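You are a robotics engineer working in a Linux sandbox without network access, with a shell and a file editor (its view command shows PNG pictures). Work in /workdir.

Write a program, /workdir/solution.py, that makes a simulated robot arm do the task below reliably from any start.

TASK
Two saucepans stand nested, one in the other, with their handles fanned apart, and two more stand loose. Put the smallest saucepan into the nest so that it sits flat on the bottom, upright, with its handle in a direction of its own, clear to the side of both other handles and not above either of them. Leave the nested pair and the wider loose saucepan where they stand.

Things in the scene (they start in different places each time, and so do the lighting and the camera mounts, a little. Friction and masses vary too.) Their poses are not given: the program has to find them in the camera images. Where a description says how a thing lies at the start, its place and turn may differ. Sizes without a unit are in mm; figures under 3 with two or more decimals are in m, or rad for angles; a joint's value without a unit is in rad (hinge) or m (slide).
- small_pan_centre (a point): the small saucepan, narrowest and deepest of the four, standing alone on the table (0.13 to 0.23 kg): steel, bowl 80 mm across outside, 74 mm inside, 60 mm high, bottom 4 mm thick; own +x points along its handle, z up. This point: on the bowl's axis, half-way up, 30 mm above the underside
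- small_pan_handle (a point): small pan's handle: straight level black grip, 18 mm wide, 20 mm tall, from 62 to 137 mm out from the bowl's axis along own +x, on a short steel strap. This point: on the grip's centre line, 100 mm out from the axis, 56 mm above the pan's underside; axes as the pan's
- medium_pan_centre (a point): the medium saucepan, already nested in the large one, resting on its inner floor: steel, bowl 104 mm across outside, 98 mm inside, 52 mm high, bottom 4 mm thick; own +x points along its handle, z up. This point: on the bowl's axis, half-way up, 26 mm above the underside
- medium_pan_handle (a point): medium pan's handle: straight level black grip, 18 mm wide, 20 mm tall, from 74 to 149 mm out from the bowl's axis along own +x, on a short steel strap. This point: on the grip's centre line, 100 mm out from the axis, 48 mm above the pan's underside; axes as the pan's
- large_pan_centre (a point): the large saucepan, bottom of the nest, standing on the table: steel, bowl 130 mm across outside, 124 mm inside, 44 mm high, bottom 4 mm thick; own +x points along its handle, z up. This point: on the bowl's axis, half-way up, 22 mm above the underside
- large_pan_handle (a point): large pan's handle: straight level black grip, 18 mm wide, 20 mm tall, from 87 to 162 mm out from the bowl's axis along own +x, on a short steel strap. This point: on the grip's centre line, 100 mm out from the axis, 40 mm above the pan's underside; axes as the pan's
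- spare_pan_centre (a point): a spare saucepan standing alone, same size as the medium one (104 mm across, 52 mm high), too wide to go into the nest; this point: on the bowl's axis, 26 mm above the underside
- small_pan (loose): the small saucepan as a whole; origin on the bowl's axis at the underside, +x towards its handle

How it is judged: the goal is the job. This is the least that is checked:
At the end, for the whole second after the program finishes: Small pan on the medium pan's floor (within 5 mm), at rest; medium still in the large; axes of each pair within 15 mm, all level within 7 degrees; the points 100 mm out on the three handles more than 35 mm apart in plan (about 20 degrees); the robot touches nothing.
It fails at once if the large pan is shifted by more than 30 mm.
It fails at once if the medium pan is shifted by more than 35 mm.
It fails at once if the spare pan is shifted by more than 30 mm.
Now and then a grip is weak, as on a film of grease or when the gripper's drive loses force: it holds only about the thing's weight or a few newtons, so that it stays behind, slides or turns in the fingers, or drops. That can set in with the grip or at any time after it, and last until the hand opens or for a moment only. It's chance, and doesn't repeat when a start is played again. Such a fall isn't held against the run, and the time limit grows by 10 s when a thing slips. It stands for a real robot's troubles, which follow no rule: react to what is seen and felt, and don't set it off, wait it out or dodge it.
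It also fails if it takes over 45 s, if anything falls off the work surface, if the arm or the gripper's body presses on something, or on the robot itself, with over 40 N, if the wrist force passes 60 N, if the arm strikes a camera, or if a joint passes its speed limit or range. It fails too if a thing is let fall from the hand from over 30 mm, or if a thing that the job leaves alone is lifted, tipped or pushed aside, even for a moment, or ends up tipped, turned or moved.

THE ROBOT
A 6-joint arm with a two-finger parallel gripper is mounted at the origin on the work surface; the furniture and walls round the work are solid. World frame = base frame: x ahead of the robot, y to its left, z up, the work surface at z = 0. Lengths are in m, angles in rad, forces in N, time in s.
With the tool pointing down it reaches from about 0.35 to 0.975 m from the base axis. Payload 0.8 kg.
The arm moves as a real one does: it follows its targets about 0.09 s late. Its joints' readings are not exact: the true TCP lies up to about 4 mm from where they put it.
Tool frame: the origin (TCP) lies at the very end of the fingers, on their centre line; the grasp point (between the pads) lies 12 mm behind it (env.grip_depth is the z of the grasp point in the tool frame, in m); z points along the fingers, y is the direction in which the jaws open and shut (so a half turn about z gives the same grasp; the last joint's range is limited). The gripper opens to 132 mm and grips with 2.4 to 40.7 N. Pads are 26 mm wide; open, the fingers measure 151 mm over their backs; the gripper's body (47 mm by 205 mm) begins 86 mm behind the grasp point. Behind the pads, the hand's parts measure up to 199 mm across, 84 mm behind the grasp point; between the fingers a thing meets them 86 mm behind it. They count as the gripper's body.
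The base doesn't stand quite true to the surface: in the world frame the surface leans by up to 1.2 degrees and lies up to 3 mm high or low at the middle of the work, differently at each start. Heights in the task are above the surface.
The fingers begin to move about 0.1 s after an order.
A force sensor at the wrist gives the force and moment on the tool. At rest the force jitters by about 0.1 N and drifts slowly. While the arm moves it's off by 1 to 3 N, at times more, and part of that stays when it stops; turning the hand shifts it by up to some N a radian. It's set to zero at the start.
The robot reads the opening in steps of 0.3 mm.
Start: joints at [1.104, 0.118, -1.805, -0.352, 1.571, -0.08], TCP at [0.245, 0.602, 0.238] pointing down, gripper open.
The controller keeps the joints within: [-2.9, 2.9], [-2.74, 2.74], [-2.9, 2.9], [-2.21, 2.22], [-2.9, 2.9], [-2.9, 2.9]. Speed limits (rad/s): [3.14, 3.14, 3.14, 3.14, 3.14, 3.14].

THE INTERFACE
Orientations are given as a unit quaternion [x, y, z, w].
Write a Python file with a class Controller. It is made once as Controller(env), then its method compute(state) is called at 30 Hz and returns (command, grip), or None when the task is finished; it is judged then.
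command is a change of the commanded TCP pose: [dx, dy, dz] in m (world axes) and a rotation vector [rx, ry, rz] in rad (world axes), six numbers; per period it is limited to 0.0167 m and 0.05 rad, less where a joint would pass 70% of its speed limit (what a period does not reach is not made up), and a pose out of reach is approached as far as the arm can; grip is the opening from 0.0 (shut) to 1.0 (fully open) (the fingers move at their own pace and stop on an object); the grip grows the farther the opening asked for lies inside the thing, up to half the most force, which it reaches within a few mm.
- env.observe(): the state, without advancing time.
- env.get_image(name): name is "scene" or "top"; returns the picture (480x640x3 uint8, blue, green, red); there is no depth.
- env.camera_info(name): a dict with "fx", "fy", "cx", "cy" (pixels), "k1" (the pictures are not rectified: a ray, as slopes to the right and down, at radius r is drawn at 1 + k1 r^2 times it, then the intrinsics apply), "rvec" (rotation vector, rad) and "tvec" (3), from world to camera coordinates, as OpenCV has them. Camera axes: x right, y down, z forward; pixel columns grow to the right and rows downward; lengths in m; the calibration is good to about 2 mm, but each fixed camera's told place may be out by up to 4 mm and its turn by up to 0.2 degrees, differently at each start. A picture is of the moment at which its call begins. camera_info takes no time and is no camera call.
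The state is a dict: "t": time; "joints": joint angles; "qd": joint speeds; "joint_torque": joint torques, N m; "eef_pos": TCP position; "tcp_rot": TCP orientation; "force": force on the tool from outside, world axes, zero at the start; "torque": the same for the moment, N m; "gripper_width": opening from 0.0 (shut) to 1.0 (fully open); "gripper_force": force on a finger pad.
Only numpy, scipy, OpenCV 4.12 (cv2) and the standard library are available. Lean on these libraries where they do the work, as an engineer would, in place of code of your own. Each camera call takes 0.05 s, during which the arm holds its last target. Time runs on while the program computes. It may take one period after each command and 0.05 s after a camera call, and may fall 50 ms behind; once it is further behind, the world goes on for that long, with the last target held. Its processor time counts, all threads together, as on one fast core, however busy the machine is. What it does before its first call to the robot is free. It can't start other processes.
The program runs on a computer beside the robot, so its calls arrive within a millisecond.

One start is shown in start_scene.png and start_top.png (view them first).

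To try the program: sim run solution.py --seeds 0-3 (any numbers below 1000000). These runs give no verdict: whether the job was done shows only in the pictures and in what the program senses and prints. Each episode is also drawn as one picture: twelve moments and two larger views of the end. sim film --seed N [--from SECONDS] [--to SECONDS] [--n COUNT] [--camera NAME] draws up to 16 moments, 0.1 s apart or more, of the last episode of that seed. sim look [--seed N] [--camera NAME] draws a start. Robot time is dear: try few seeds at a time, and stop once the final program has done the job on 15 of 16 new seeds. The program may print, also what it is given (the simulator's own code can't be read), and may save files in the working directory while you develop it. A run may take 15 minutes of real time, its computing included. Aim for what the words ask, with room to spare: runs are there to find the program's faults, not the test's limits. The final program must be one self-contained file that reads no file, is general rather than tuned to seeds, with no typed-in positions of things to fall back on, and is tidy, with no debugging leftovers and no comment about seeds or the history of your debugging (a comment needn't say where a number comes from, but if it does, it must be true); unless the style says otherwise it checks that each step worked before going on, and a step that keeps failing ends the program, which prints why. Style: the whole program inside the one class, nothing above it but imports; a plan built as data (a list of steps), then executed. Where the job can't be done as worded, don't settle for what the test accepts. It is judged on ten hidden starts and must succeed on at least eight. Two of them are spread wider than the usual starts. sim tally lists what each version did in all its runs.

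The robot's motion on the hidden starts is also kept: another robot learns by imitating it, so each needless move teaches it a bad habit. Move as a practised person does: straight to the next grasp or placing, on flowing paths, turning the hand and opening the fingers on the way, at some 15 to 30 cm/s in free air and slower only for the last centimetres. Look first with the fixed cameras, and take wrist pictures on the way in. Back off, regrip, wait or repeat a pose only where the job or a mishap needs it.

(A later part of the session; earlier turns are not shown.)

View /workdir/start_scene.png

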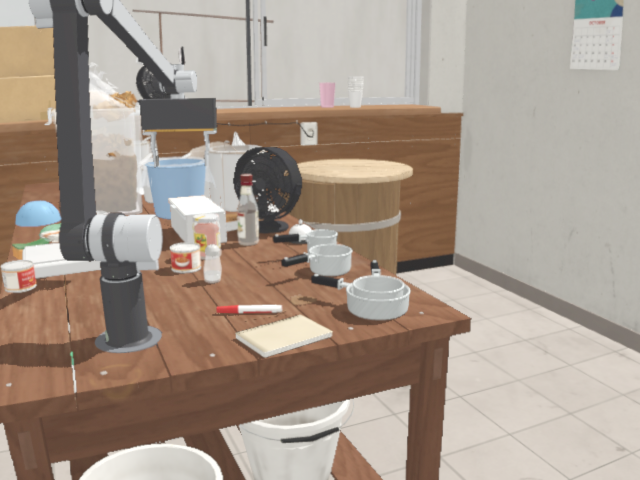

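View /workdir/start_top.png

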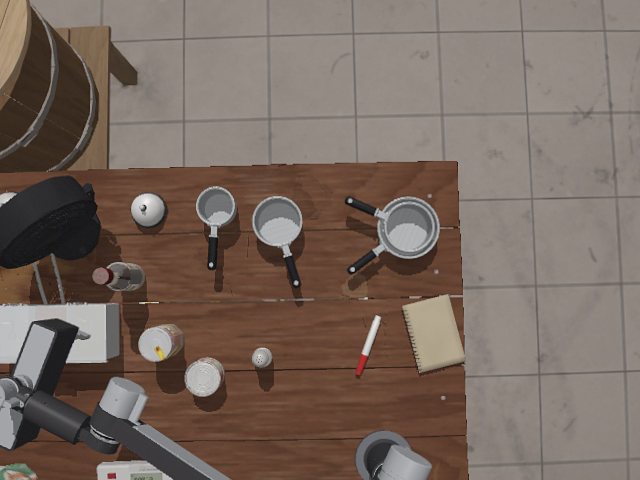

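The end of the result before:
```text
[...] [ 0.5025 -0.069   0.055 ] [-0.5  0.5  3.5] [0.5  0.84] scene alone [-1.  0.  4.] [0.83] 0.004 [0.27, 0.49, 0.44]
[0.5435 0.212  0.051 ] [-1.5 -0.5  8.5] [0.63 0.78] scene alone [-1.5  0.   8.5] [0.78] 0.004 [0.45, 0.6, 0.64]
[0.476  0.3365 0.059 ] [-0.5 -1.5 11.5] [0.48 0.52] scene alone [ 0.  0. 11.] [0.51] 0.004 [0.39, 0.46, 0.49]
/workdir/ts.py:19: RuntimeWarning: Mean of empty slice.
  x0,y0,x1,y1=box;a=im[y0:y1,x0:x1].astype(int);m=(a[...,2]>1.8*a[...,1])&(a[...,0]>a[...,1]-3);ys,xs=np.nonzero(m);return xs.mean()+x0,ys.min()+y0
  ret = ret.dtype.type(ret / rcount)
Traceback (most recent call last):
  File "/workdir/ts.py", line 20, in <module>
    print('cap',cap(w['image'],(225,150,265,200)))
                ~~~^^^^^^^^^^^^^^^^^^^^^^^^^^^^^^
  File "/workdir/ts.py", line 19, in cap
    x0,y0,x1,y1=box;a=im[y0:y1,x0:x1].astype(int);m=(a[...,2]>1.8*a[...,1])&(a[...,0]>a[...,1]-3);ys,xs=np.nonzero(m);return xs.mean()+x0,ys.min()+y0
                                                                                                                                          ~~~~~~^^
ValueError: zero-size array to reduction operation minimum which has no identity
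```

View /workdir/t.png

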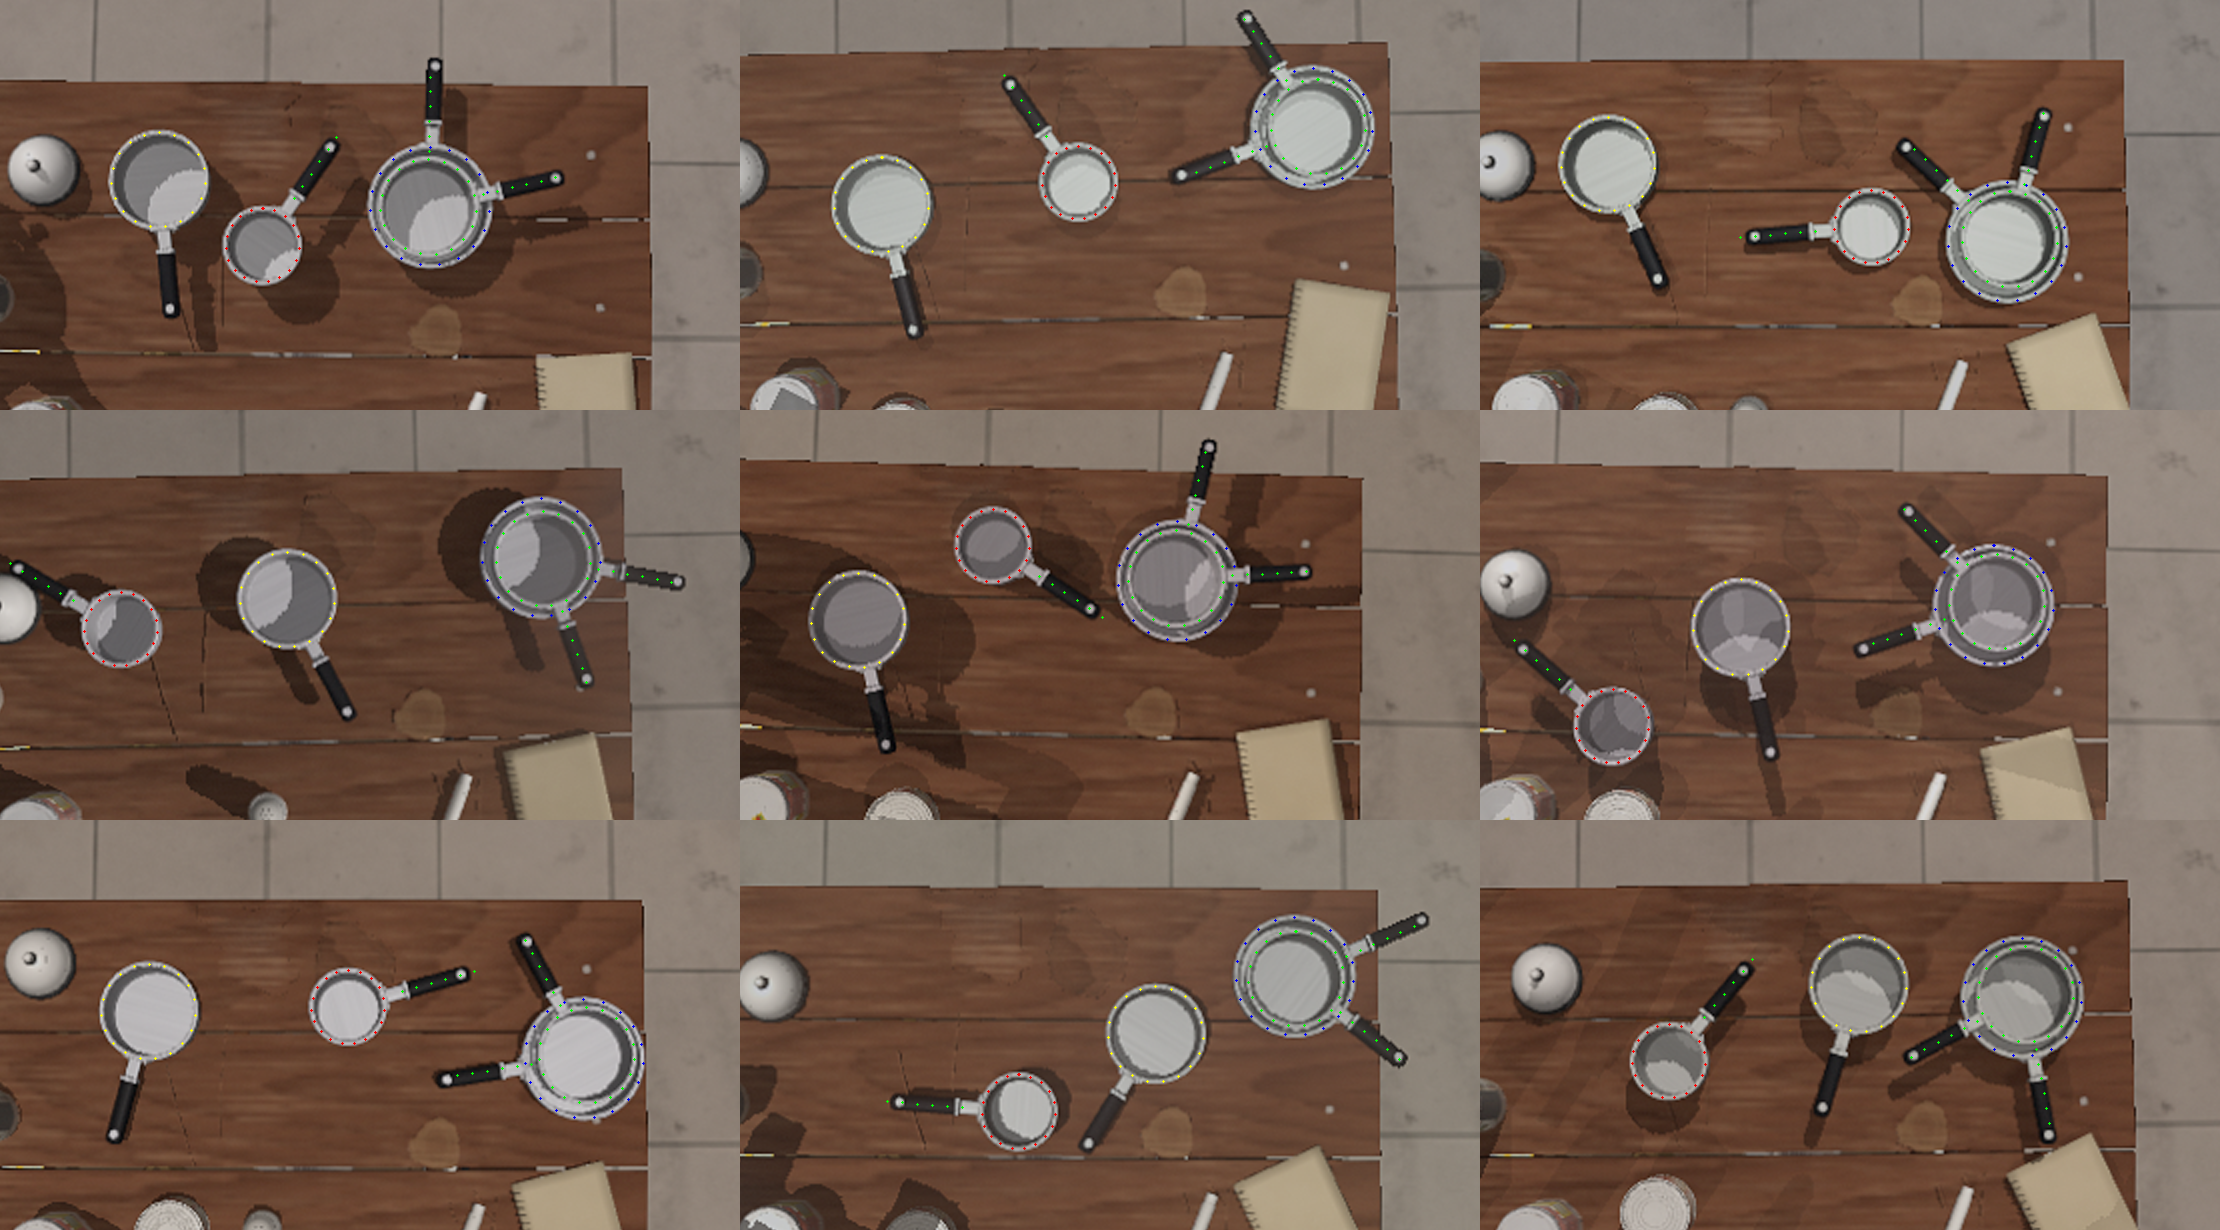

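```bash
cd /workdir; sed -i "/print('cap'/d" ts.py; python3 ts.py | tail -9
cat > solution.py <<'E'
import cv2
import numpy as np
from scipy import ndimage
from scipy.interpolate import BSpline
from scipy.spatial.transform import Rotation


class Controller:
    SMALL, MEDIUM, LARGE, SPARE = (0.0395, 0.059), (0.0515, 0.055), (0.0645, 0.043), (0.0515, 0.051)
    GRASP_OUT = 0.079
    PERIOD = 1 / 30
    JAW_SPAN = 0.132
    UP = np.array([0.0, 0.0, 1.0])

    def __init__(self, env):
        self.env = env
        self.grip = 1.0
        self.state = None
        self.shift = {"top": np.zeros(3), "scene": np.zeros(3)}
        self.commands = self.execute()

    def compute(self, state):
        self.state = state
        return next(self.commands, None)

    def look(self, name):
        light = np.log(self.env.get_image(name).astype(np.float32) + 20)
        info = self.env.camera_info(name)
        rot = cv2.Rodrigues(np.asarray(info["rvec"], float))[0]
        tvec = info["tvec"] + rot @ self.shift[name]
        steel = (light[..., 0] + light[..., 1]) / 2
        return dict(info, rot=rot, tvec=tvec, eye=-rot.T @ tvec, steel=steel, red=2 * light[..., 2] - steel, contrast={"top": .3, "scene": .12}[name])

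    @staticmethod
    def project(view,points):
        cam=points@view['rot'].T+view['tvec']
        u,v=cam[...,0]/cam[...,2],cam[...,1]/cam[...,2]
        bend=1+view['k1']*(u*u+v*v)
        return np.stack([view['fx']*u*bend+view['cx'],view['fy']*v*bend+view['cy']],-1).astype(np.float32)
    @staticmethod
    def sample(layer,pixels):
        return cv2.remap(layer,pixels,None,cv2.INTER_LINEAR,borderMode=cv2.BORDER_REPLICATE)
    @staticmethod
    def heading(a):
        return np.stack([np.cos(a),np.sin(a),np.zeros_like(a)],-1)
    @staticmethod
    def wrap(a):
        return (a+np.pi)%(2*np.pi)-np.pi
    @staticmethod
    def lattice(reach,step):
        axes=[step*np.arange(-round(r/step),round(r/step)+1) for r in reach]
        return np.stack(np.meshgrid(*axes,indexing='ij'),-1).reshape(-1,3)
    def rim_score(self,view,centres,radius,lean=Rotation.identity()):
        mid=centres.mean(0)
        ring=self.project(view,mid+lean.apply(radius*self.heading(np.linspace(0,2*np.pi,60,endpoint=False))))-self.project(view,mid)
        along=np.roll(ring,1,0)-np.roll(ring,-1,0)
        across=along[:,::-1]*np.float32([2,-2])/np.linalg.norm(along,axis=1,keepdims=True)
        px=self.project(view,centres)[:,None]+ring
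        on,a,b=(self.sample(view['steel'],px+k*across) for k in (0,1,-1))
        return (np.tanh((on-np.maximum(a,b))/view['contrast']).clip(-.2)).mean(1)
    def fit_rim(self,views,centre,radius,reach,lean=Rotation.identity()):
        for step in (0.002,0.0005):
            tries=centre+self.lattice(reach,step)
            sc=np.array([self.rim_score(v,tries,radius,lean) for v in views])
            i=sc.sum(0).argmax(); centre=tries[i]; reach=np.minimum(reach,0.002)
        return centre,sc[:,i]
    def find_handle(self,view,centre,radius):
        ang=np.radians(np.arange(360.))
        out,side=self.heading(ang)[:,None],self.heading(ang+np.pi/2)[:,None]
        def strip(layer,a,b,off):
            return self.sample(view[layer],self.project(view,centre+out*(radius+np.linspace(a,b,12))[:,None]+off*side))
        grip=np.maximum(strip('red',.030,.080,.005),strip('red',.030,.080,-.005))
        flank=sum(np.tanh((strip('red',.030,.080,o)-grip)/.8).mean(1) for o in(.012,-.012))/2
        dark=strip('steel',.030,.080,0).mean(1)
        strap=strip('steel',.004,.018,0).mean(1)-dark
        rivet=strip('steel',.085,.097,0).max(1)-dark
        s=ndimage.gaussian_filter1d(flank.clip(0)*np.tanh(np.minimum(strap,rivet)/.4).clip(0),1,mode='wrap')
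        return ang[s.argmax()],s.max()
    def find(self,top,pan,avoid=()):
        radius,h=pan; step=.002
        xs,ys=np.arange(.15,.85,step),np.arange(-.4,.7,step)
        plane=np.stack(np.meshgrid(xs,ys,[.052],indexing='ij'),-1)[:,:,0]
        if 'thin' not in top:
            plan=self.sample(top['steel'],self.project(top,plane))
            top['thin']=np.tanh(cv2.morphologyEx(plan,cv2.MORPH_TOPHAT,cv2.getStructuringElement(cv2.MORPH_ELLIPSE,(5,5)))/.2)
        n=round(radius/step)+5
        d=np.hypot(*np.mgrid[-n:n+1,-n:n+1])-radius/step
        k=np.exp(-d**2/1.5)-.6*np.exp(-(d-3)**2/1.5)-.4*np.exp(-(d+3)**2/1.5)
        votes=cv2.filter2D(top['thin'],-1,k)
        pk=votes==cv2.dilate(votes,np.ones((15,15)))
        for c,r in avoid: pk[pk]=np.linalg.norm((plane[pk]-c)[:,:2],axis=1)>r
        return max((self.fit_rim([top],np.r_[c[:2],h],radius,(.004,.004,0)) for c in plane[pk][np.argsort(-votes[pk])[:5]]),key=lambda r:r[1][0])[0]

    def hand(self, yaw):
        return Rotation.from_euler("xz", [np.pi, yaw])

    def command(self, pos, yaw):
        rot = self.hand(yaw)
        step = np.r_[pos - self.pos, (rot * self.rot.inv()).as_rotvec()]
        self.pos, self.yaw, self.rot = pos, yaw, rot
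        return step, self.grip

    def hold(self, seconds):
        for _ in range(round(seconds / self.PERIOD)):
            yield self.command(self.pos, self.yaw)

    def glide(self, points, yaw, speed=0.28):
        points = np.vstack([self.pos, *points])
        k = min(2, len(points) - 1)
        knots = np.r_[np.zeros(k), np.linspace(0, 1, len(points) - k + 1), np.ones(k)]
        path = BSpline(knots, points, k)(np.linspace(0, 1, 200))
        ds = np.linalg.norm(np.diff(path, axis=0), axis=1)
        flat = np.r_[0, np.cumsum(np.linalg.norm(np.diff(path[:, :2], axis=0), axis=1) + 1e-6)]
        yaws = self.yaw + (yaw - self.yaw) * flat / flat[-1]
        t = np.r_[0, np.cumsum(np.maximum(ds / speed, abs(np.diff(yaws)) / 1.3))]
        ts = np.arange(-6, t[-1] / self.PERIOD + 7) * self.PERIOD
        ts = ndimage.uniform_filter1d(ndimage.uniform_filter1d(ts.clip(0, t[-1]), 9, mode='nearest'), 5, mode='nearest')
        for x in ts:
            yield self.command(np.array([np.interp(x, t, c) for c in path.T]), np.interp(x, t, yaws))

    def execute(self):
        np.set_printoptions(precision=4, suppress=True)
        self.pos = np.array(self.state["eef_pos"])
        self.rot = Rotation.from_quat(self.state["tcp_rot"])
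        x = self.rot.apply([1, 0, 0]); self.yaw = np.arctan2(x[1], x[0])
        top, scene = self.look("top"), self.look("scene")
        large = self.find(top, self.LARGE)
        med, _ = self.fit_rim([top], large + .012 * self.UP, self.MEDIUM[0], (.012, .012, 0))
        small = self.find(top, self.SMALL)
        m2, s = self.fit_rim([scene], med, self.MEDIUM[0], (.016, 0, .016))
        gap = np.array([m2[0] - med[0], 0, 0])
        self.shift = {"top": -gap / 2, "scene": gap / 2}
        for v, n in ((top, "top"), (scene, "scene")):
            v["tvec"] = v["tvec"] + v["rot"] @ self.shift[n]
        med, s1 = self.fit_rim([top, scene], m2 - gap / 2, self.MEDIUM[0], (.004, .004, .004))
        small, s2 = self.fit_rim([top, scene], small + gap / 2, self.SMALL[0], (.004, .004, .018))
        a, _ = self.find_handle(top, small, self.SMALL[0])
        others = np.array([self.find_handle(top, med, self.MEDIUM[0])[0], self.find_handle(top, large + gap / 2, self.LARGE[0])[0]])
        print(gap, med, s1, small, s2, np.degrees(a), np.degrees(others))
        yaw = self.yaw + self.wrap(2 * (a - self.yaw + .3)) / 2 - .3
        turns = np.radians(np.arange(-180, 181, 2))
        ok = (abs(self.wrap(a + turns[:, None] - others)).min(1) > 1.0) & (abs(-.25 - yaw - turns) < 2.6)
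        turn = turns[ok][abs(turns[ok]).argmin()]
        g = small + self.GRASP_OUT * self.heading(a) + (self.env.grip_depth - .004) * self.UP
        self.grip = .046 / self.JAW_SPAN
        yield from self.glide([np.r_[g[:2], self.pos[2]], g + .05 * self.UP, g], yaw)
        self.grip = 0
        yield from self.hold(.8)
        p = med + self.GRASP_OUT * self.heading(a + turn) + (self.env.grip_depth - .004 + .012) * self.UP
        yield from self.glide([g + .06 * self.UP, g + .09 * self.UP, p + .09 * self.UP, p + .075 * self.UP], yaw + turn)
        yield from self.hold(.3)
        views = self.look("top"), self.look("scene")
        want = med + .087 * self.UP
        for pitch in (12, 8, 4, -4, 0):
            c, s = self.fit_rim(views, want, self.SMALL[0], (.016, .016, .016), Rotation.from_rotvec(-np.radians(pitch) * self.heading(a + turn + np.pi / 2)))
            print(pitch, c - want, s)
        p = p + want - c
        yield from self.glide([p + .07 * self.UP, p + .05 * self.UP, p + .008 * self.UP], self.yaw, .12)
        f0 = self.state["force"][2]
        for i in range(24):
            yield self.command(self.pos - .0006 * self.UP, self.yaw)
            if self.state["force"][2] - f0 > 4: break
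        print("down", self.pos - p)
        yield from self.hold(.2)
        self.grip = .046 / self.JAW_SPAN
        yield from self.hold(.5)
        yield from self.glide([self.pos + .07 * self.UP], self.yaw)
        views = self.look("top"), self.look("scene")
        c, s = self.fit_rim(views, med + .012 * self.UP, self.SMALL[0], (.012, .012, .01))
        print(c - med, s)
E
cat > wrap.txt <<'E'


import pickle as _p, time as _t
_Base = Controller
class _Env:
    def __init__(s, env, log): s.e, s.log, s.grip_depth = env, log, env.grip_depth
    def get_image(s, n):
        im = s.e.get_image(n); s.log['im'].append((n, len(s.log['st']), im, s.e.camera_info(n))); return im
    def camera_info(s, n): return s.e.camera_info(n)
    def observe(s): return s.e.observe()
class Controller(_Base):
    def __init__(s, env):
        s._log = dict(im=[], st=[]); s._name = '/workdir/data/r_%d.pkl' % (_t.time_ns() // 1000 % 10**10)
        super().__init__(_Env(env, s._log)); print(s._name)
    def compute(s, st):
        try:
            r = super().compute(st)
        except Exception:
            import traceback; print(traceback.format_exc()); r = None
        #HOOK
        s._log['st'].append(dict(st, cmd=np.array(s.pos), crot=s.rot.as_quat(), grip=r[1] if r else s.grip))
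        if r is None or (st['t'] > 44 and not hasattr(s,'_d')): s._d=1; _p.dump(s._log, open(s._name, 'wb'))
        return r
E
cat solution.py wrap.txt > dev.py; sim run dev.py --seeds 0-2; python3 -c "import matplotlib"
```

```text
[ 0.508  -0.0825  0.043 ] [-1.  2. 15.] [0.8 0.1] scene alone [-6.  0. -2.] [0.39] 0.005 [0.71, 0.83, 0.77]
[ 0.5085 -0.0815  0.055 ] [-0.5  0.  -2.5] [0.75 0.32] scene alone [-6.  0. -1.] [0.71] 0.004 [0.61, 0.78, 0.72]
[0.4775 0.175  0.051 ] [-0.5  0.   2.5] [0.77 0.22] scene alone [-6.5  0.   3. ] [0.68] 0.004 [0.49, 0.77, 0.78]
[0.4815 0.4165 0.059 ] [-1.  -2.   6.5] [0.63 0.23] scene alone [-6.5  0.   6.5] [0.42] 0.004 [0.52, 0.63, 0.62]
bottle [0.414 0.553 0.205] [ 0.1 -0.2 -0.3 -0. ]
bell [0.575 0.531 0.062] [ 0.3 -0.7 -1.1  0. ]
salt [0.278 0.243 0.094] [ 0.  -0.2 -0.2 -0. ]
can [0.255 0.354 0.059] [-0.1  0.5  0.6  0.1]
juice [0.272 0.476 0.111] [ 0.4 -1.4 -1.8 -0.2]
seed 0: ran (10.19 s, 0.16 s of it while the program computed)
  peaks (forces smoothed over 0.04 s; joint_speed as a share of its limit): {'wrist_N': 6.05, 'joint_speed': 0.54}
  printed:
    /workdir/data/r_8525751670.pkl
    [-0.001  0.     0.   ] [ 0.502  -0.0685  0.059 ] [0.4844 0.8368] [0.475 0.334 0.071] [0.4854 0.5135] 103.0 [229. 295.]
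    12 [ 0.0015  0.0085 -0.0015] [0.366 0.182]
    8 [ 0.001   0.0085 -0.004 ] [0.3642 0.2299]
    4 [ 0.001   0.0085 -0.0065] [0.3689 0.444 ]
    -4 [ 0.0015  0.009  -0.0095] [0.3688 0.2935]
    0 [ 0.0015  0.009  -0.0075] [0.3648 0.4781]
    down [ 0.      0.     -0.0064]
    [ 0.005 -0.008  0.012] [0.3055 0.4621]
seed 1: ran (10.5 s, 0.17 s of it while the program computed)
  peaks (forces smoothed over 0.04 s; joint_speed as a share of its limit): {'wrist_N': 5.11, 'joint_speed': 0.44}
  printed:
    /workdir/data/r_8525744595.pkl
    [0.0075 0.     0.    ] [ 0.4743 -0.096   0.0545] [0.4425 0.6441] [0.4963 0.1165 0.059 ] [0.7236 0.7455] 222.0 [299. 298.]
    12 [0.0005 0.0075 0.0015] [0.3516 0.0803]
    8 [ 0.     0.007 -0.001] [0.3747 0.1387]
    4 [ 0.     0.006 -0.004] [0.4022 0.3656]
    -4 [-0.0005  0.0055 -0.0065] [0.3822 0.137 ]
    0 [ 0.     0.006 -0.004] [0.4191 0.4072]
    down [ 0.      0.     -0.0058]
    [ 0.0045 -0.0025  0.012 ] [0.301  0.7879]
seed 2: ran (10.51 s, 0.17 s of it while the program computed)
  peaks (forces smoothed over 0.04 s; joint_speed as a share of its limit): {'wrist_N': 5.95, 'joint_speed': 0.32}
  printed:
    /workdir/data/r_8525789759.pkl
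    [-0.006  0.     0.   ] [ 0.5055 -0.0815  0.054 ] [0.7727 0.7243] [0.478  0.4145 0.0655] [0.6348 0.4089] 205.0 [305. 305.]
    12 [-0.004   0.0065  0.0025] [0.6341 0.1282]
    8 [-0.004  0.006  0.   ] [0.6572 0.1845]
    4 [-0.004   0.0055 -0.0035] [0.6785 0.2951]
    -4 [-0.004  0.005 -0.006] [0.6893 0.2   ]
    0 [-0.004   0.005  -0.0045] [0.6879 0.4471]
    down [ 0.      0.     -0.0064]
    [ 0.0055 -0.002   0.012 ] [0.6092 0.6867]
seed 0 drawn, picture: /workdir/pics/film_6_0.png
seed 1 drawn, picture: /workdir/pics/film_6_1.png
seed 2 drawn, picture: /workdir/pics/film_6_2.png
3 run
Traceback (most recent call last):
  File "<string>", line 1, in <module>
    import matplotlib
ModuleNotFoundError: No module named 'matplotlib'
```

View /workdir/pics/film_6_0.png

```bash
cd /workdir; cat > lg.py <<'E'
import pickle,sys,numpy as np
from scipy.spatial.transform import Rotation as R
np.set_printoptions(precision=2,suppress=True,linewidth=200,floatmode='fixed')
d=pickle.load(open('data/r_%s.pkl'%sys.argv[1],'rb'));k=int(sys.argv[2]);t0,t1=(float(x) for x in sys.argv[3:5])
f=lambda v,n=1:' '.join('%6.*f'%(n,x) for x in v)
for s in d['st'][::k]:
    if not t0<=s['t']<=t1: continue
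    r=R.from_quat(s['tcp_rot'])
    print('%5.2f'%s['t'],f(s['eef_pos']*1e3,0),'|e',f((s['eef_pos']-s['cmd'])*1e3),'|r',f(np.degrees((r*R.from_quat(s['crot']).inv()).as_rotvec())),'|F',f(s['force']),'|T',f(r.inv().apply(s['torque']),3),'|%5.1f %4.1f'%(s['gripper_width']*132,s['gripper_force']))
E
python3 lg.py 8525751670 3 0 20
cat > im.py <<'E'
import pickle,sys,numpy as np,cv2
rows=[]
for n in sys.argv[1:]:
    d=pickle.load(open('data/r_%s.pkl'%n,'rb'))
    rows+=[cv2.putText(cv2.resize(im[130:330,230:510] if c=='top' else im[140:340,210:490],None,fx=1.8,fy=1.8,interpolation=cv2.INTER_CUBIC),'%.1f'%d['st'][min(i,len(d['st'])-1)]['t'],(5,20),0,.7,(0,255,255),2) for c,i,im,_ in d['im'][2:]]
while len(rows)%4: rows.append(rows[0]*0)
cv2.imwrite('t.png',np.vstack([np.hstack(rows[i:i+4]) for i in range(0,len(rows),4)]))
E
python3 im.py 8525751670 8525744595 8525789759
```

View /workdir/t.png

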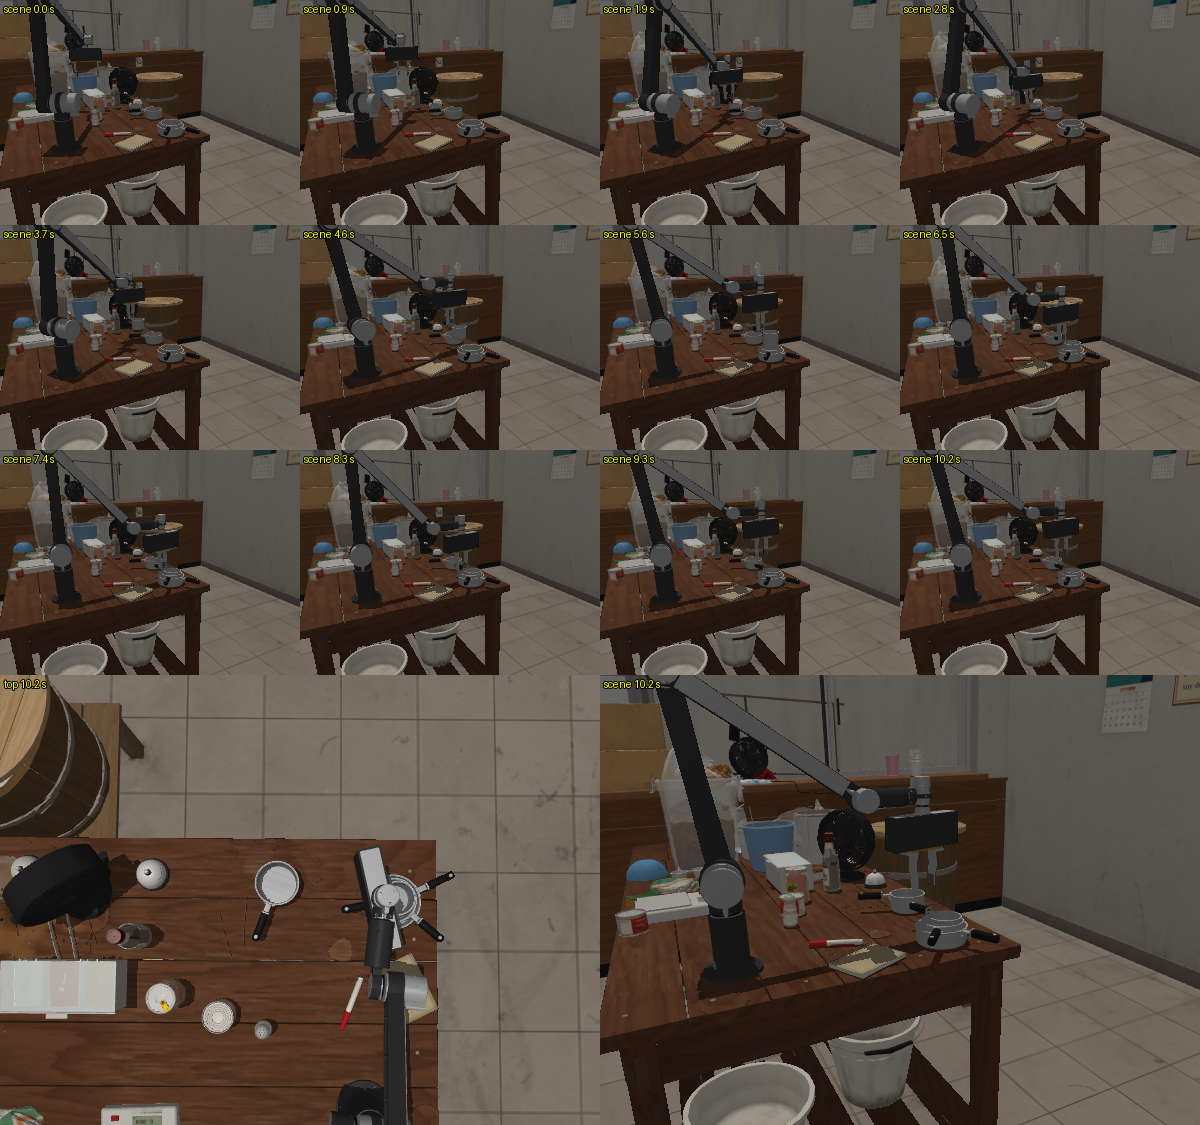

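```text
 0.00    242    599    235 |e    0.0    0.0    0.0 |r   -0.8    0.6   -0.0 |F    0.0    0.0    0.0 |T -0.000  0.000 -0.000 |131.9  0.0
 0.27    243    601    238 |e   -0.5    3.5    2.9 |r    0.0    0.2   -0.3 |F   -0.1   -0.7   -1.4 |T  0.010 -0.055 -0.006 |131.9  0.0
 0.37    245    605    245 |e   -5.4   13.1    9.9 |r    1.2   -0.5   -1.1 |F   -0.4    1.3    1.5 |T  0.007  0.016  0.001 |119.2  0.0
 0.47    246    599    242 |e  -18.4   19.9    6.8 |r    1.0   -0.0   -2.0 |F   -2.0    0.9   -0.5 |T  0.216 -0.003 -0.000 | 99.6  0.0
 0.57    262    587    241 |e  -22.4   24.3    5.9 |r    0.8   -0.3   -3.2 |F   -0.3    2.2   -2.4 |T  0.030  0.005  0.002 | 79.3  0.0
 0.67    281    571    241 |e  -24.5   26.9    7.4 |r    0.9   -0.4   -3.5 |F   -0.7    1.3    1.0 |T  0.038 -0.011  0.001 | 58.7  0.0
 0.77    303    552    240 |e  -23.5   26.5    7.8 |r    0.8   -0.4   -3.6 |F   -3.2   -0.6    2.3 |T  0.030 -0.014 -0.001 | 47.6  0.0
 0.87    324    534    239 |e  -23.2   26.6    8.7 |r    0.9   -0.4   -3.6 |F   -1.1   -0.8   -0.9 |T  0.025 -0.020  0.002 | 46.3  0.0
 0.97    345    515    237 |e  -22.9   26.6    9.8 |r    0.9   -0.3   -3.5 |F   -2.5   -0.9   -1.5 |T  0.030 -0.013  0.000 | 46.0  0.0
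 1.07    367    497    234 |e  -22.5   26.6   11.1 |r    0.9   -0.3   -3.4 |F   -1.1    2.4    0.0 |T  0.037 -0.016 -0.002 | 46.0  0.0
 1.17    387    479    230 |e  -22.2   26.3   13.2 |r    1.0   -0.3   -3.3 |F    0.1   -0.1   -1.1 |T  0.032 -0.002  0.005 | 46.0  0.0
 1.27    408    461    228 |e  -21.4   25.6   19.0 |r    1.1   -0.4   -3.2 |F   -1.9    0.2    0.1 |T  0.065 -0.028 -0.001 | 46.0  0.0
 1.37    430    444    222 |e  -18.2   24.5   27.8 |r    1.3   -0.7   -2.9 |F   -1.0    2.8   -0.7 |T  0.049 -0.004  0.006 | 46.0  0.0
 1.47    450    426    210 |e   -7.3   15.0   39.1 |r    0.9   -1.1   -1.6 |F   -0.4   -0.6   -0.1 |T  0.028 -0.055 -0.004 | 46.0  0.0
 1.57    467    411    188 |e   10.0   -0.0   45.8 |r    0.9   -1.3   -0.7 |F   -0.7   -0.9    1.0 |T -0.005 -0.079  0.005 | 46.0  0.0
 1.67    463    414    158 |e    6.2    3.3   44.0 |r    1.5   -0.3   -0.1 |F   -0.6   -0.3    0.1 |T  0.120  0.120  0.006 | 46.0  0.0
 1.77    459    420    130 |e    1.9    8.7   42.3 |r    1.7   -0.2    0.5 |F   -3.0    4.1   -1.2 |T  0.136  0.124  0.001 | 46.0  0.0
 1.87    463    415    103 |e    5.8    4.1   34.9 |r    1.0   -0.6    0.2 |F   -0.2   -0.6   -0.2 |T  0.068 -0.002  0.006 | 46.0  0.0
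 1.97    465    411     82 |e    8.0    0.2   23.4 |r    0.5   -0.7    0.0 |F    0.9   -2.2   -1.1 |T -0.013 -0.140  0.003 | 46.0  0.0
 2.07    466    411     70 |e    8.9    0.2   14.3 |r    0.7   -0.6   -0.1 |F   -0.8   -0.7   -1.0 |T  0.052 -0.011  0.004 | 46.0  0.0
 2.17    465    412     65 |e    7.8    1.5    9.2 |r    1.3   -0.3   -0.3 |F   -1.2    0.2   -0.7 |T  0.036  0.002 -0.004 | 46.0  0.0
 2.27    464    413     63 |e    6.9    1.8    7.2 |r    1.0   -0.4   -0.2 |F   -1.2    0.3    0.3 |T  0.052 -0.010 -0.002 | 43.6  0.0
 2.37    462    414     61 |e    4.9    2.7    5.7 |r    0.9   -0.3   -0.1 |F   -1.7   -0.2   -0.5 |T  0.091 -0.031  0.008 | 27.0  0.1
 2.47    461    415     61 |e    3.6    3.9    5.0 |r    0.8   -0.4   -0.0 |F   -0.8    0.3    0.4 |T -0.025  0.006  0.006 | 18.0 20.3
 2.57    460    416     60 |e    3.0    4.8    4.8 |r    0.7   -0.5    0.3 |F   -0.5   -0.7    0.9 |T  0.023 -0.173 -0.017 | 18.0 20.3
 2.67    460    416     60 |e    3.0    5.0    4.8 |r    0.8   -0.4    0.2 |F   -0.9   -0.6    2.2 |T  0.118 -0.208 -0.001 | 18.0 20.3
 2.77    461    416     60 |e    3.3    4.9    4.9 |r    1.0   -0.3   -0.0 |F   -0.8   -0.2    2.5 |T  0.121 -0.197  0.007 | 18.0 20.3
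 2.87    461    416     60 |e    3.4    4.9    4.9 |r    1.0   -0.4   -0.3 |F   -1.0   -0.8    3.4 |T  0.107 -0.212  0.002 | 17.7 20.3
 2.97    461    416     60 |e    3.4    5.0    4.7 |r    1.0   -0.4   -0.3 |F   -0.9   -0.4    3.9 |T  0.118 -0.236  0.002 | 17.7 20.3
 3.07    461    416     60 |e    3.4    5.0    0.7 |r    1.0   -0.4   -0.3 |F   -0.9   -0.4    4.0 |T  0.120 -0.251  0.004 | 17.7 20.3
 3.17    460    416     60 |e    2.5    4.5  -11.6 |r    0.9   -0.1    0.5 |F    0.4    0.9    1.4 |T -0.435  0.005 -0.146 | 17.7 20.3
 3.27    452    411     62 |e   -5.6    0.2  -31.7 |r    0.5    1.5    0.0 |F   -0.6   -0.8   -2.5 |T  0.066  0.014  0.012 | 17.7 20.3
 3.37    446    410     75 |e  -11.4   -1.1  -45.6 |r    0.5    2.5   -0.4 |F   -1.8   -1.8   -3.8 |T  0.073  0.084 -0.007 | 17.7 20.3
 3.47    447    412    103 |e  -11.0   16.5  -35.1 |r    0.6    2.2    0.1 |F   -0.7   -0.3   -2.1 |T -0.008  0.060  0.008 | 17.7 20.3
 3.57    447    411    129 |e  -13.4   43.2  -12.3 |r    2.0    1.9    0.9 |F   -2.8    0.9   -0.8 |T  0.122  0.437 -0.044 | 17.7 20.3
 3.67    456    379    137 |e   -6.1   39.7   -5.8 |r    0.9    0.7    0.9 |F   -1.1   -0.6   -2.2 |T -0.139  0.039 -0.111 | 17.7 20.3
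 3.77    457    351    137 |e   -6.9   39.0   -7.0 |r    1.8    1.7    0.0 |F   -1.3    0.1   -1.9 |T  0.113  0.324  0.005 | 17.7 20.3
 3.87    462    318    139 |e   -3.3   34.2   -6.2 |r    0.8    1.0   -0.2 |F    0.7    0.2   -2.4 |T -0.019  0.011 -0.002 | 17.7 20.3
 3.97    464    292    140 |e   -4.1   36.5   -5.2 |r    1.5    1.3   -0.1 |F   -1.2   -0.2   -2.4 |T  0.006  0.043 -0.005 | 17.7 20.3
 4.07    464    266    140 |e   -5.4   38.3   -5.2 |r    1.4    1.3   -0.2 |F   -0.9   -1.3    0.0 |T  0.026  0.013 -0.003 | 17.7 20.3
 4.17    465    242    141 |e   -6.6   42.3   -4.5 |r    2.0    1.4    0.3 |F   -1.2   -1.3   -1.9 |T  0.020  0.256 -0.000 | 17.7 20.3
 4.27    467    216    141 |e   -6.7   43.8   -4.2 |r    2.0    1.3    0.5 |F   -0.6   -0.8   -1.1 |T  0.024  0.226  0.006 | 17.7 20.3
 4.37    469    187    141 |e   -5.9   42.8   -3.9 |r    1.8    1.2    0.6 |F   -2.3    0.3   -2.9 |T  0.030  0.057 -0.011 | 17.7 20.3
 4.47    472    159    141 |e   -5.4   43.2   -3.5 |r    1.8    1.1    0.5 |F   -1.0    1.6   -3.3 |T  0.026  0.063  0.005 | 17.7 20.3
 4.57    474    132    140 |e   -5.0   44.1   -3.0 |r    2.0    1.1    0.6 |F    0.0    0.9   -3.0 |T  0.023  0.131 -0.002 | 17.7 20.3
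 4.67    476    104    140 |e   -4.4   43.8   -2.2 |r    2.0    1.0    0.6 |F   -0.8   -1.7   -2.7 |T  0.021  0.097  0.004 | 17.7 20.3
 4.77    478     77    138 |e   -4.0   41.9   -1.3 |r    2.1    1.0    0.6 |F   -2.5   -2.1   -1.2 |T  0.023  0.101 -0.003 | 17.7 20.3
 4.87    480     50    136 |e   -3.8   33.1   -0.4 |r    2.1    1.1    0.4 |F   -0.3   -0.8   -1.9 |T  0.040  0.106  0.002 | 17.7 20.3
 4.97    482     25    135 |e   -1.7   16.0    2.6 |r    1.8    0.7   -0.3 |F   -0.1   -1.8   -1.1 |T  0.023  0.029  0.002 | 17.7 20.3
 5.07    484     14    133 |e   -0.2    5.8    2.2 |r    1.4    0.5   -0.8 |F   -0.1   -1.8   -3.2 |T  0.004  0.021  0.006 | 17.7 20.3
 5.17    485     18    131 |e    0.3    9.0    0.5 |r    2.2    0.4   -0.1 |F   -1.5   -0.5   -3.3 |T  0.004  0.241 -0.009 | 17.7 20.3
 5.27    486     16    132 |e    1.6    7.3    1.7 |r    1.3    0.1    0.4 |F   -0.3   -1.3   -1.5 |T  0.025  0.007 -0.003 | 17.7 20.3
 5.37    485     17    131 |e    0.7    8.2    0.9 |r    1.3    0.3    0.5 |F   -1.5   -0.1   -2.1 |T  0.090  0.102  0.003 | 17.7 20.3
 5.66    486     13    131 |e    1.3    4.6    0.9 |r    1.1    0.2    0.0 |F   -0.9    0.3   -1.9 |T  0.033  0.118 -0.005 | 17.7 20.3
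 5.76    486     12    132 |e    1.9    6.6    0.6 |r    1.1    0.2   -0.1 |F   -0.8   -0.1   -1.9 |T  0.014  0.130  0.001 | 17.7 20.3
 5.86    486     10    131 |e    2.8   10.2    3.7 |r    1.3    0.2   -0.1 |F   -0.8    0.5   -2.2 |T -0.006  0.223 -0.003 | 17.7 20.3
 5.96    487      3    132 |e    4.3    3.7   14.2 |r    0.8   -0.1   -0.4 |F   -0.7   -0.2   -1.2 |T  0.123  0.067  0.004 | 17.7 20.3
 6.06    492     -1    128 |e    8.8   -0.3   22.4 |r    0.8   -0.8    0.0 |F    0.6    0.1   -0.9 |T -0.142  0.066 -0.092 | 17.7 20.3
 6.16    489     -2    114 |e    6.0   -1.4   19.9 |r    0.9   -0.3   -0.6 |F   -2.3   -0.0   -1.8 |T  0.107  0.146  0.002 | 17.7 20.3
 6.26    489     -1    101 |e    6.1   -0.5   18.7 |r    1.0   -0.3   -0.9 |F   -2.5   -0.7   -1.3 |T  0.063  0.195  0.019 | 17.7 20.3
 6.36    489      1     91 |e    6.5    1.1   15.6 |r    0.8   -0.4   -0.5 |F   -1.0   -0.6   -1.9 |T  0.048  0.064 -0.010 | 17.7 20.3
 6.46    488      3     82 |e    5.5    3.3   10.0 |r    1.1   -0.2   -0.2 |F   -1.1    0.5   -2.8 |T  0.011  0.247 -0.002 | 17.7 20.3
 6.56    487      1     77 |e    4.6    1.6    5.7 |r    0.9   -0.1   -0.3 |F   -2.2   -1.0   -2.4 |T  0.042  0.122  0.003 | 17.7 20.3
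 6.66    487      1     75 |e    4.4    1.4    6.1 |r    0.8   -0.2   -0.3 |F   -0.7   -0.0   -1.8 |T  0.078  0.082  0.008 | 17.7 20.3
 6.76    487      2     74 |e    4.5    2.1    6.4 |r    0.9   -0.2   -0.2 |F   -1.1   -0.1   -1.6 |T  0.043  0.120  0.003 | 17.7 20.3
 6.86    486      2     71 |e    3.6    2.5    5.6 |r    0.9   -0.1   -0.1 |F   -0.8    0.1   -1.6 |T  0.045  0.144 -0.000 | 17.7 20.3
 6.96    486      2     69 |e    3.5    2.3    5.4 |r    0.9   -0.1   -0.1 |F   -1.3   -0.1   -1.6 |T  0.056  0.100  0.002 | 17.7 20.3
 7.06    486      2     67 |e    3.5    2.5    5.4 |r    0.9   -0.1   -0.1 |F   -1.3    0.0   -1.6 |T  0.050  0.131 -0.004 | 17.7 20.3
 7.16    486      2     65 |e    3.3    2.4    5.2 |r    0.9   -0.0   -0.1 |F   -0.9    0.8   -1.0 |T  0.054  0.122 -0.003 | 17.7 20.3
 7.26    486      2     64 |e    3.5    2.2    5.5 |r    0.8   -0.1   -0.1 |F   -1.2    0.7   -1.4 |T  0.045  0.070  0.006 | 17.7 20.3
 7.36    488      1     63 |e    5.0    1.6    6.9 |r    0.7   -0.3   -0.2 |F   -1.3    0.1    1.2 |T  0.170  0.046  0.009 | 17.7 20.3
 7.46    489      1     63 |e    6.2    1.4    6.6 |r    0.7   -0.5   -0.3 |F   -2.5    1.0    4.4 |T  0.431  0.093  0.083 | 17.7 20.3
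 7.56    489      1     63 |e    6.5    1.4    6.5 |r    0.6   -0.6   -0.2 |F   -2.2    1.1    5.5 |T  0.425  0.095  0.076 | 17.7 20.3
 7.66    489      1     63 |e    6.5    1.4    6.5 |r    0.6   -0.6   -0.2 |F   -2.3    1.1    5.6 |T  0.420  0.094  0.082 | 17.7 20.3
 7.76    487      1     61 |e    4.1    1.9    4.0 |r    0.8   -0.2    0.6 |F   -1.2    0.5    0.7 |T  0.028 -0.009 -0.013 | 24.8  0.0
 7.86    485      1     59 |e    2.2    1.4    2.1 |r    0.7    0.1    0.5 |F   -0.6    0.0    0.5 |T  0.045  0.002 -0.000 | 41.5  0.0
 7.96    485      1     59 |e    2.5    1.3    2.4 |r    0.6    0.0    0.5 |F   -0.9    0.2    0.1 |T  0.033 -0.013 -0.009 | 45.5  0.0
 8.06    485      1     59 |e    2.4    1.9    2.3 |r    0.8    0.0    0.5 |F   -0.8    0.4   -0.3 |T  0.028 -0.001 -0.004 | 46.0  0.0
 8.16    485      1     59 |e    2.4    1.9    1.4 |r    0.8    0.0    0.5 |F   -1.4   -0.0    0.0 |T  0.037 -0.003  0.004 | 46.0  0.0
 8.26    485      2     59 |e    2.4    2.1   -5.0 |r    0.8    0.1    0.4 |F   -0.5   -0.3    0.3 |T  0.029 -0.017  0.001 | 46.0  0.0
 8.36    480      2     59 |e   -2.4    2.3  -19.9 |r    0.9    0.9    0.2 |F   -1.6   -1.7   -1.0 |T  0.068 -0.027 -0.004 | 46.0  0.0
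 8.46    478      2     71 |e   -4.9    3.0  -29.6 |r    1.0    1.2    0.2 |F   -2.1    0.1   -0.3 |T  0.042 -0.009 -0.005 | 46.0  0.0
 8.56    479      2     91 |e   -3.5    2.8  -25.9 |r    1.0    0.9    0.2 |F   -1.1   -1.2   -0.2 |T  0.040 -0.002  0.004 | 46.0  0.0
 8.66    481      3    111 |e   -1.5    3.2  -14.5 |r    1.0    0.6    0.2 |F   -0.7   -2.2   -0.5 |T  0.040 -0.001  0.002 | 46.0  0.0
 8.76    481      2    120 |e   -1.3    3.0   -6.3 |r    1.0    0.6    0.2 |F    0.3    0.4    0.3 |T  0.034 -0.011 -0.006 | 46.0  0.0
```

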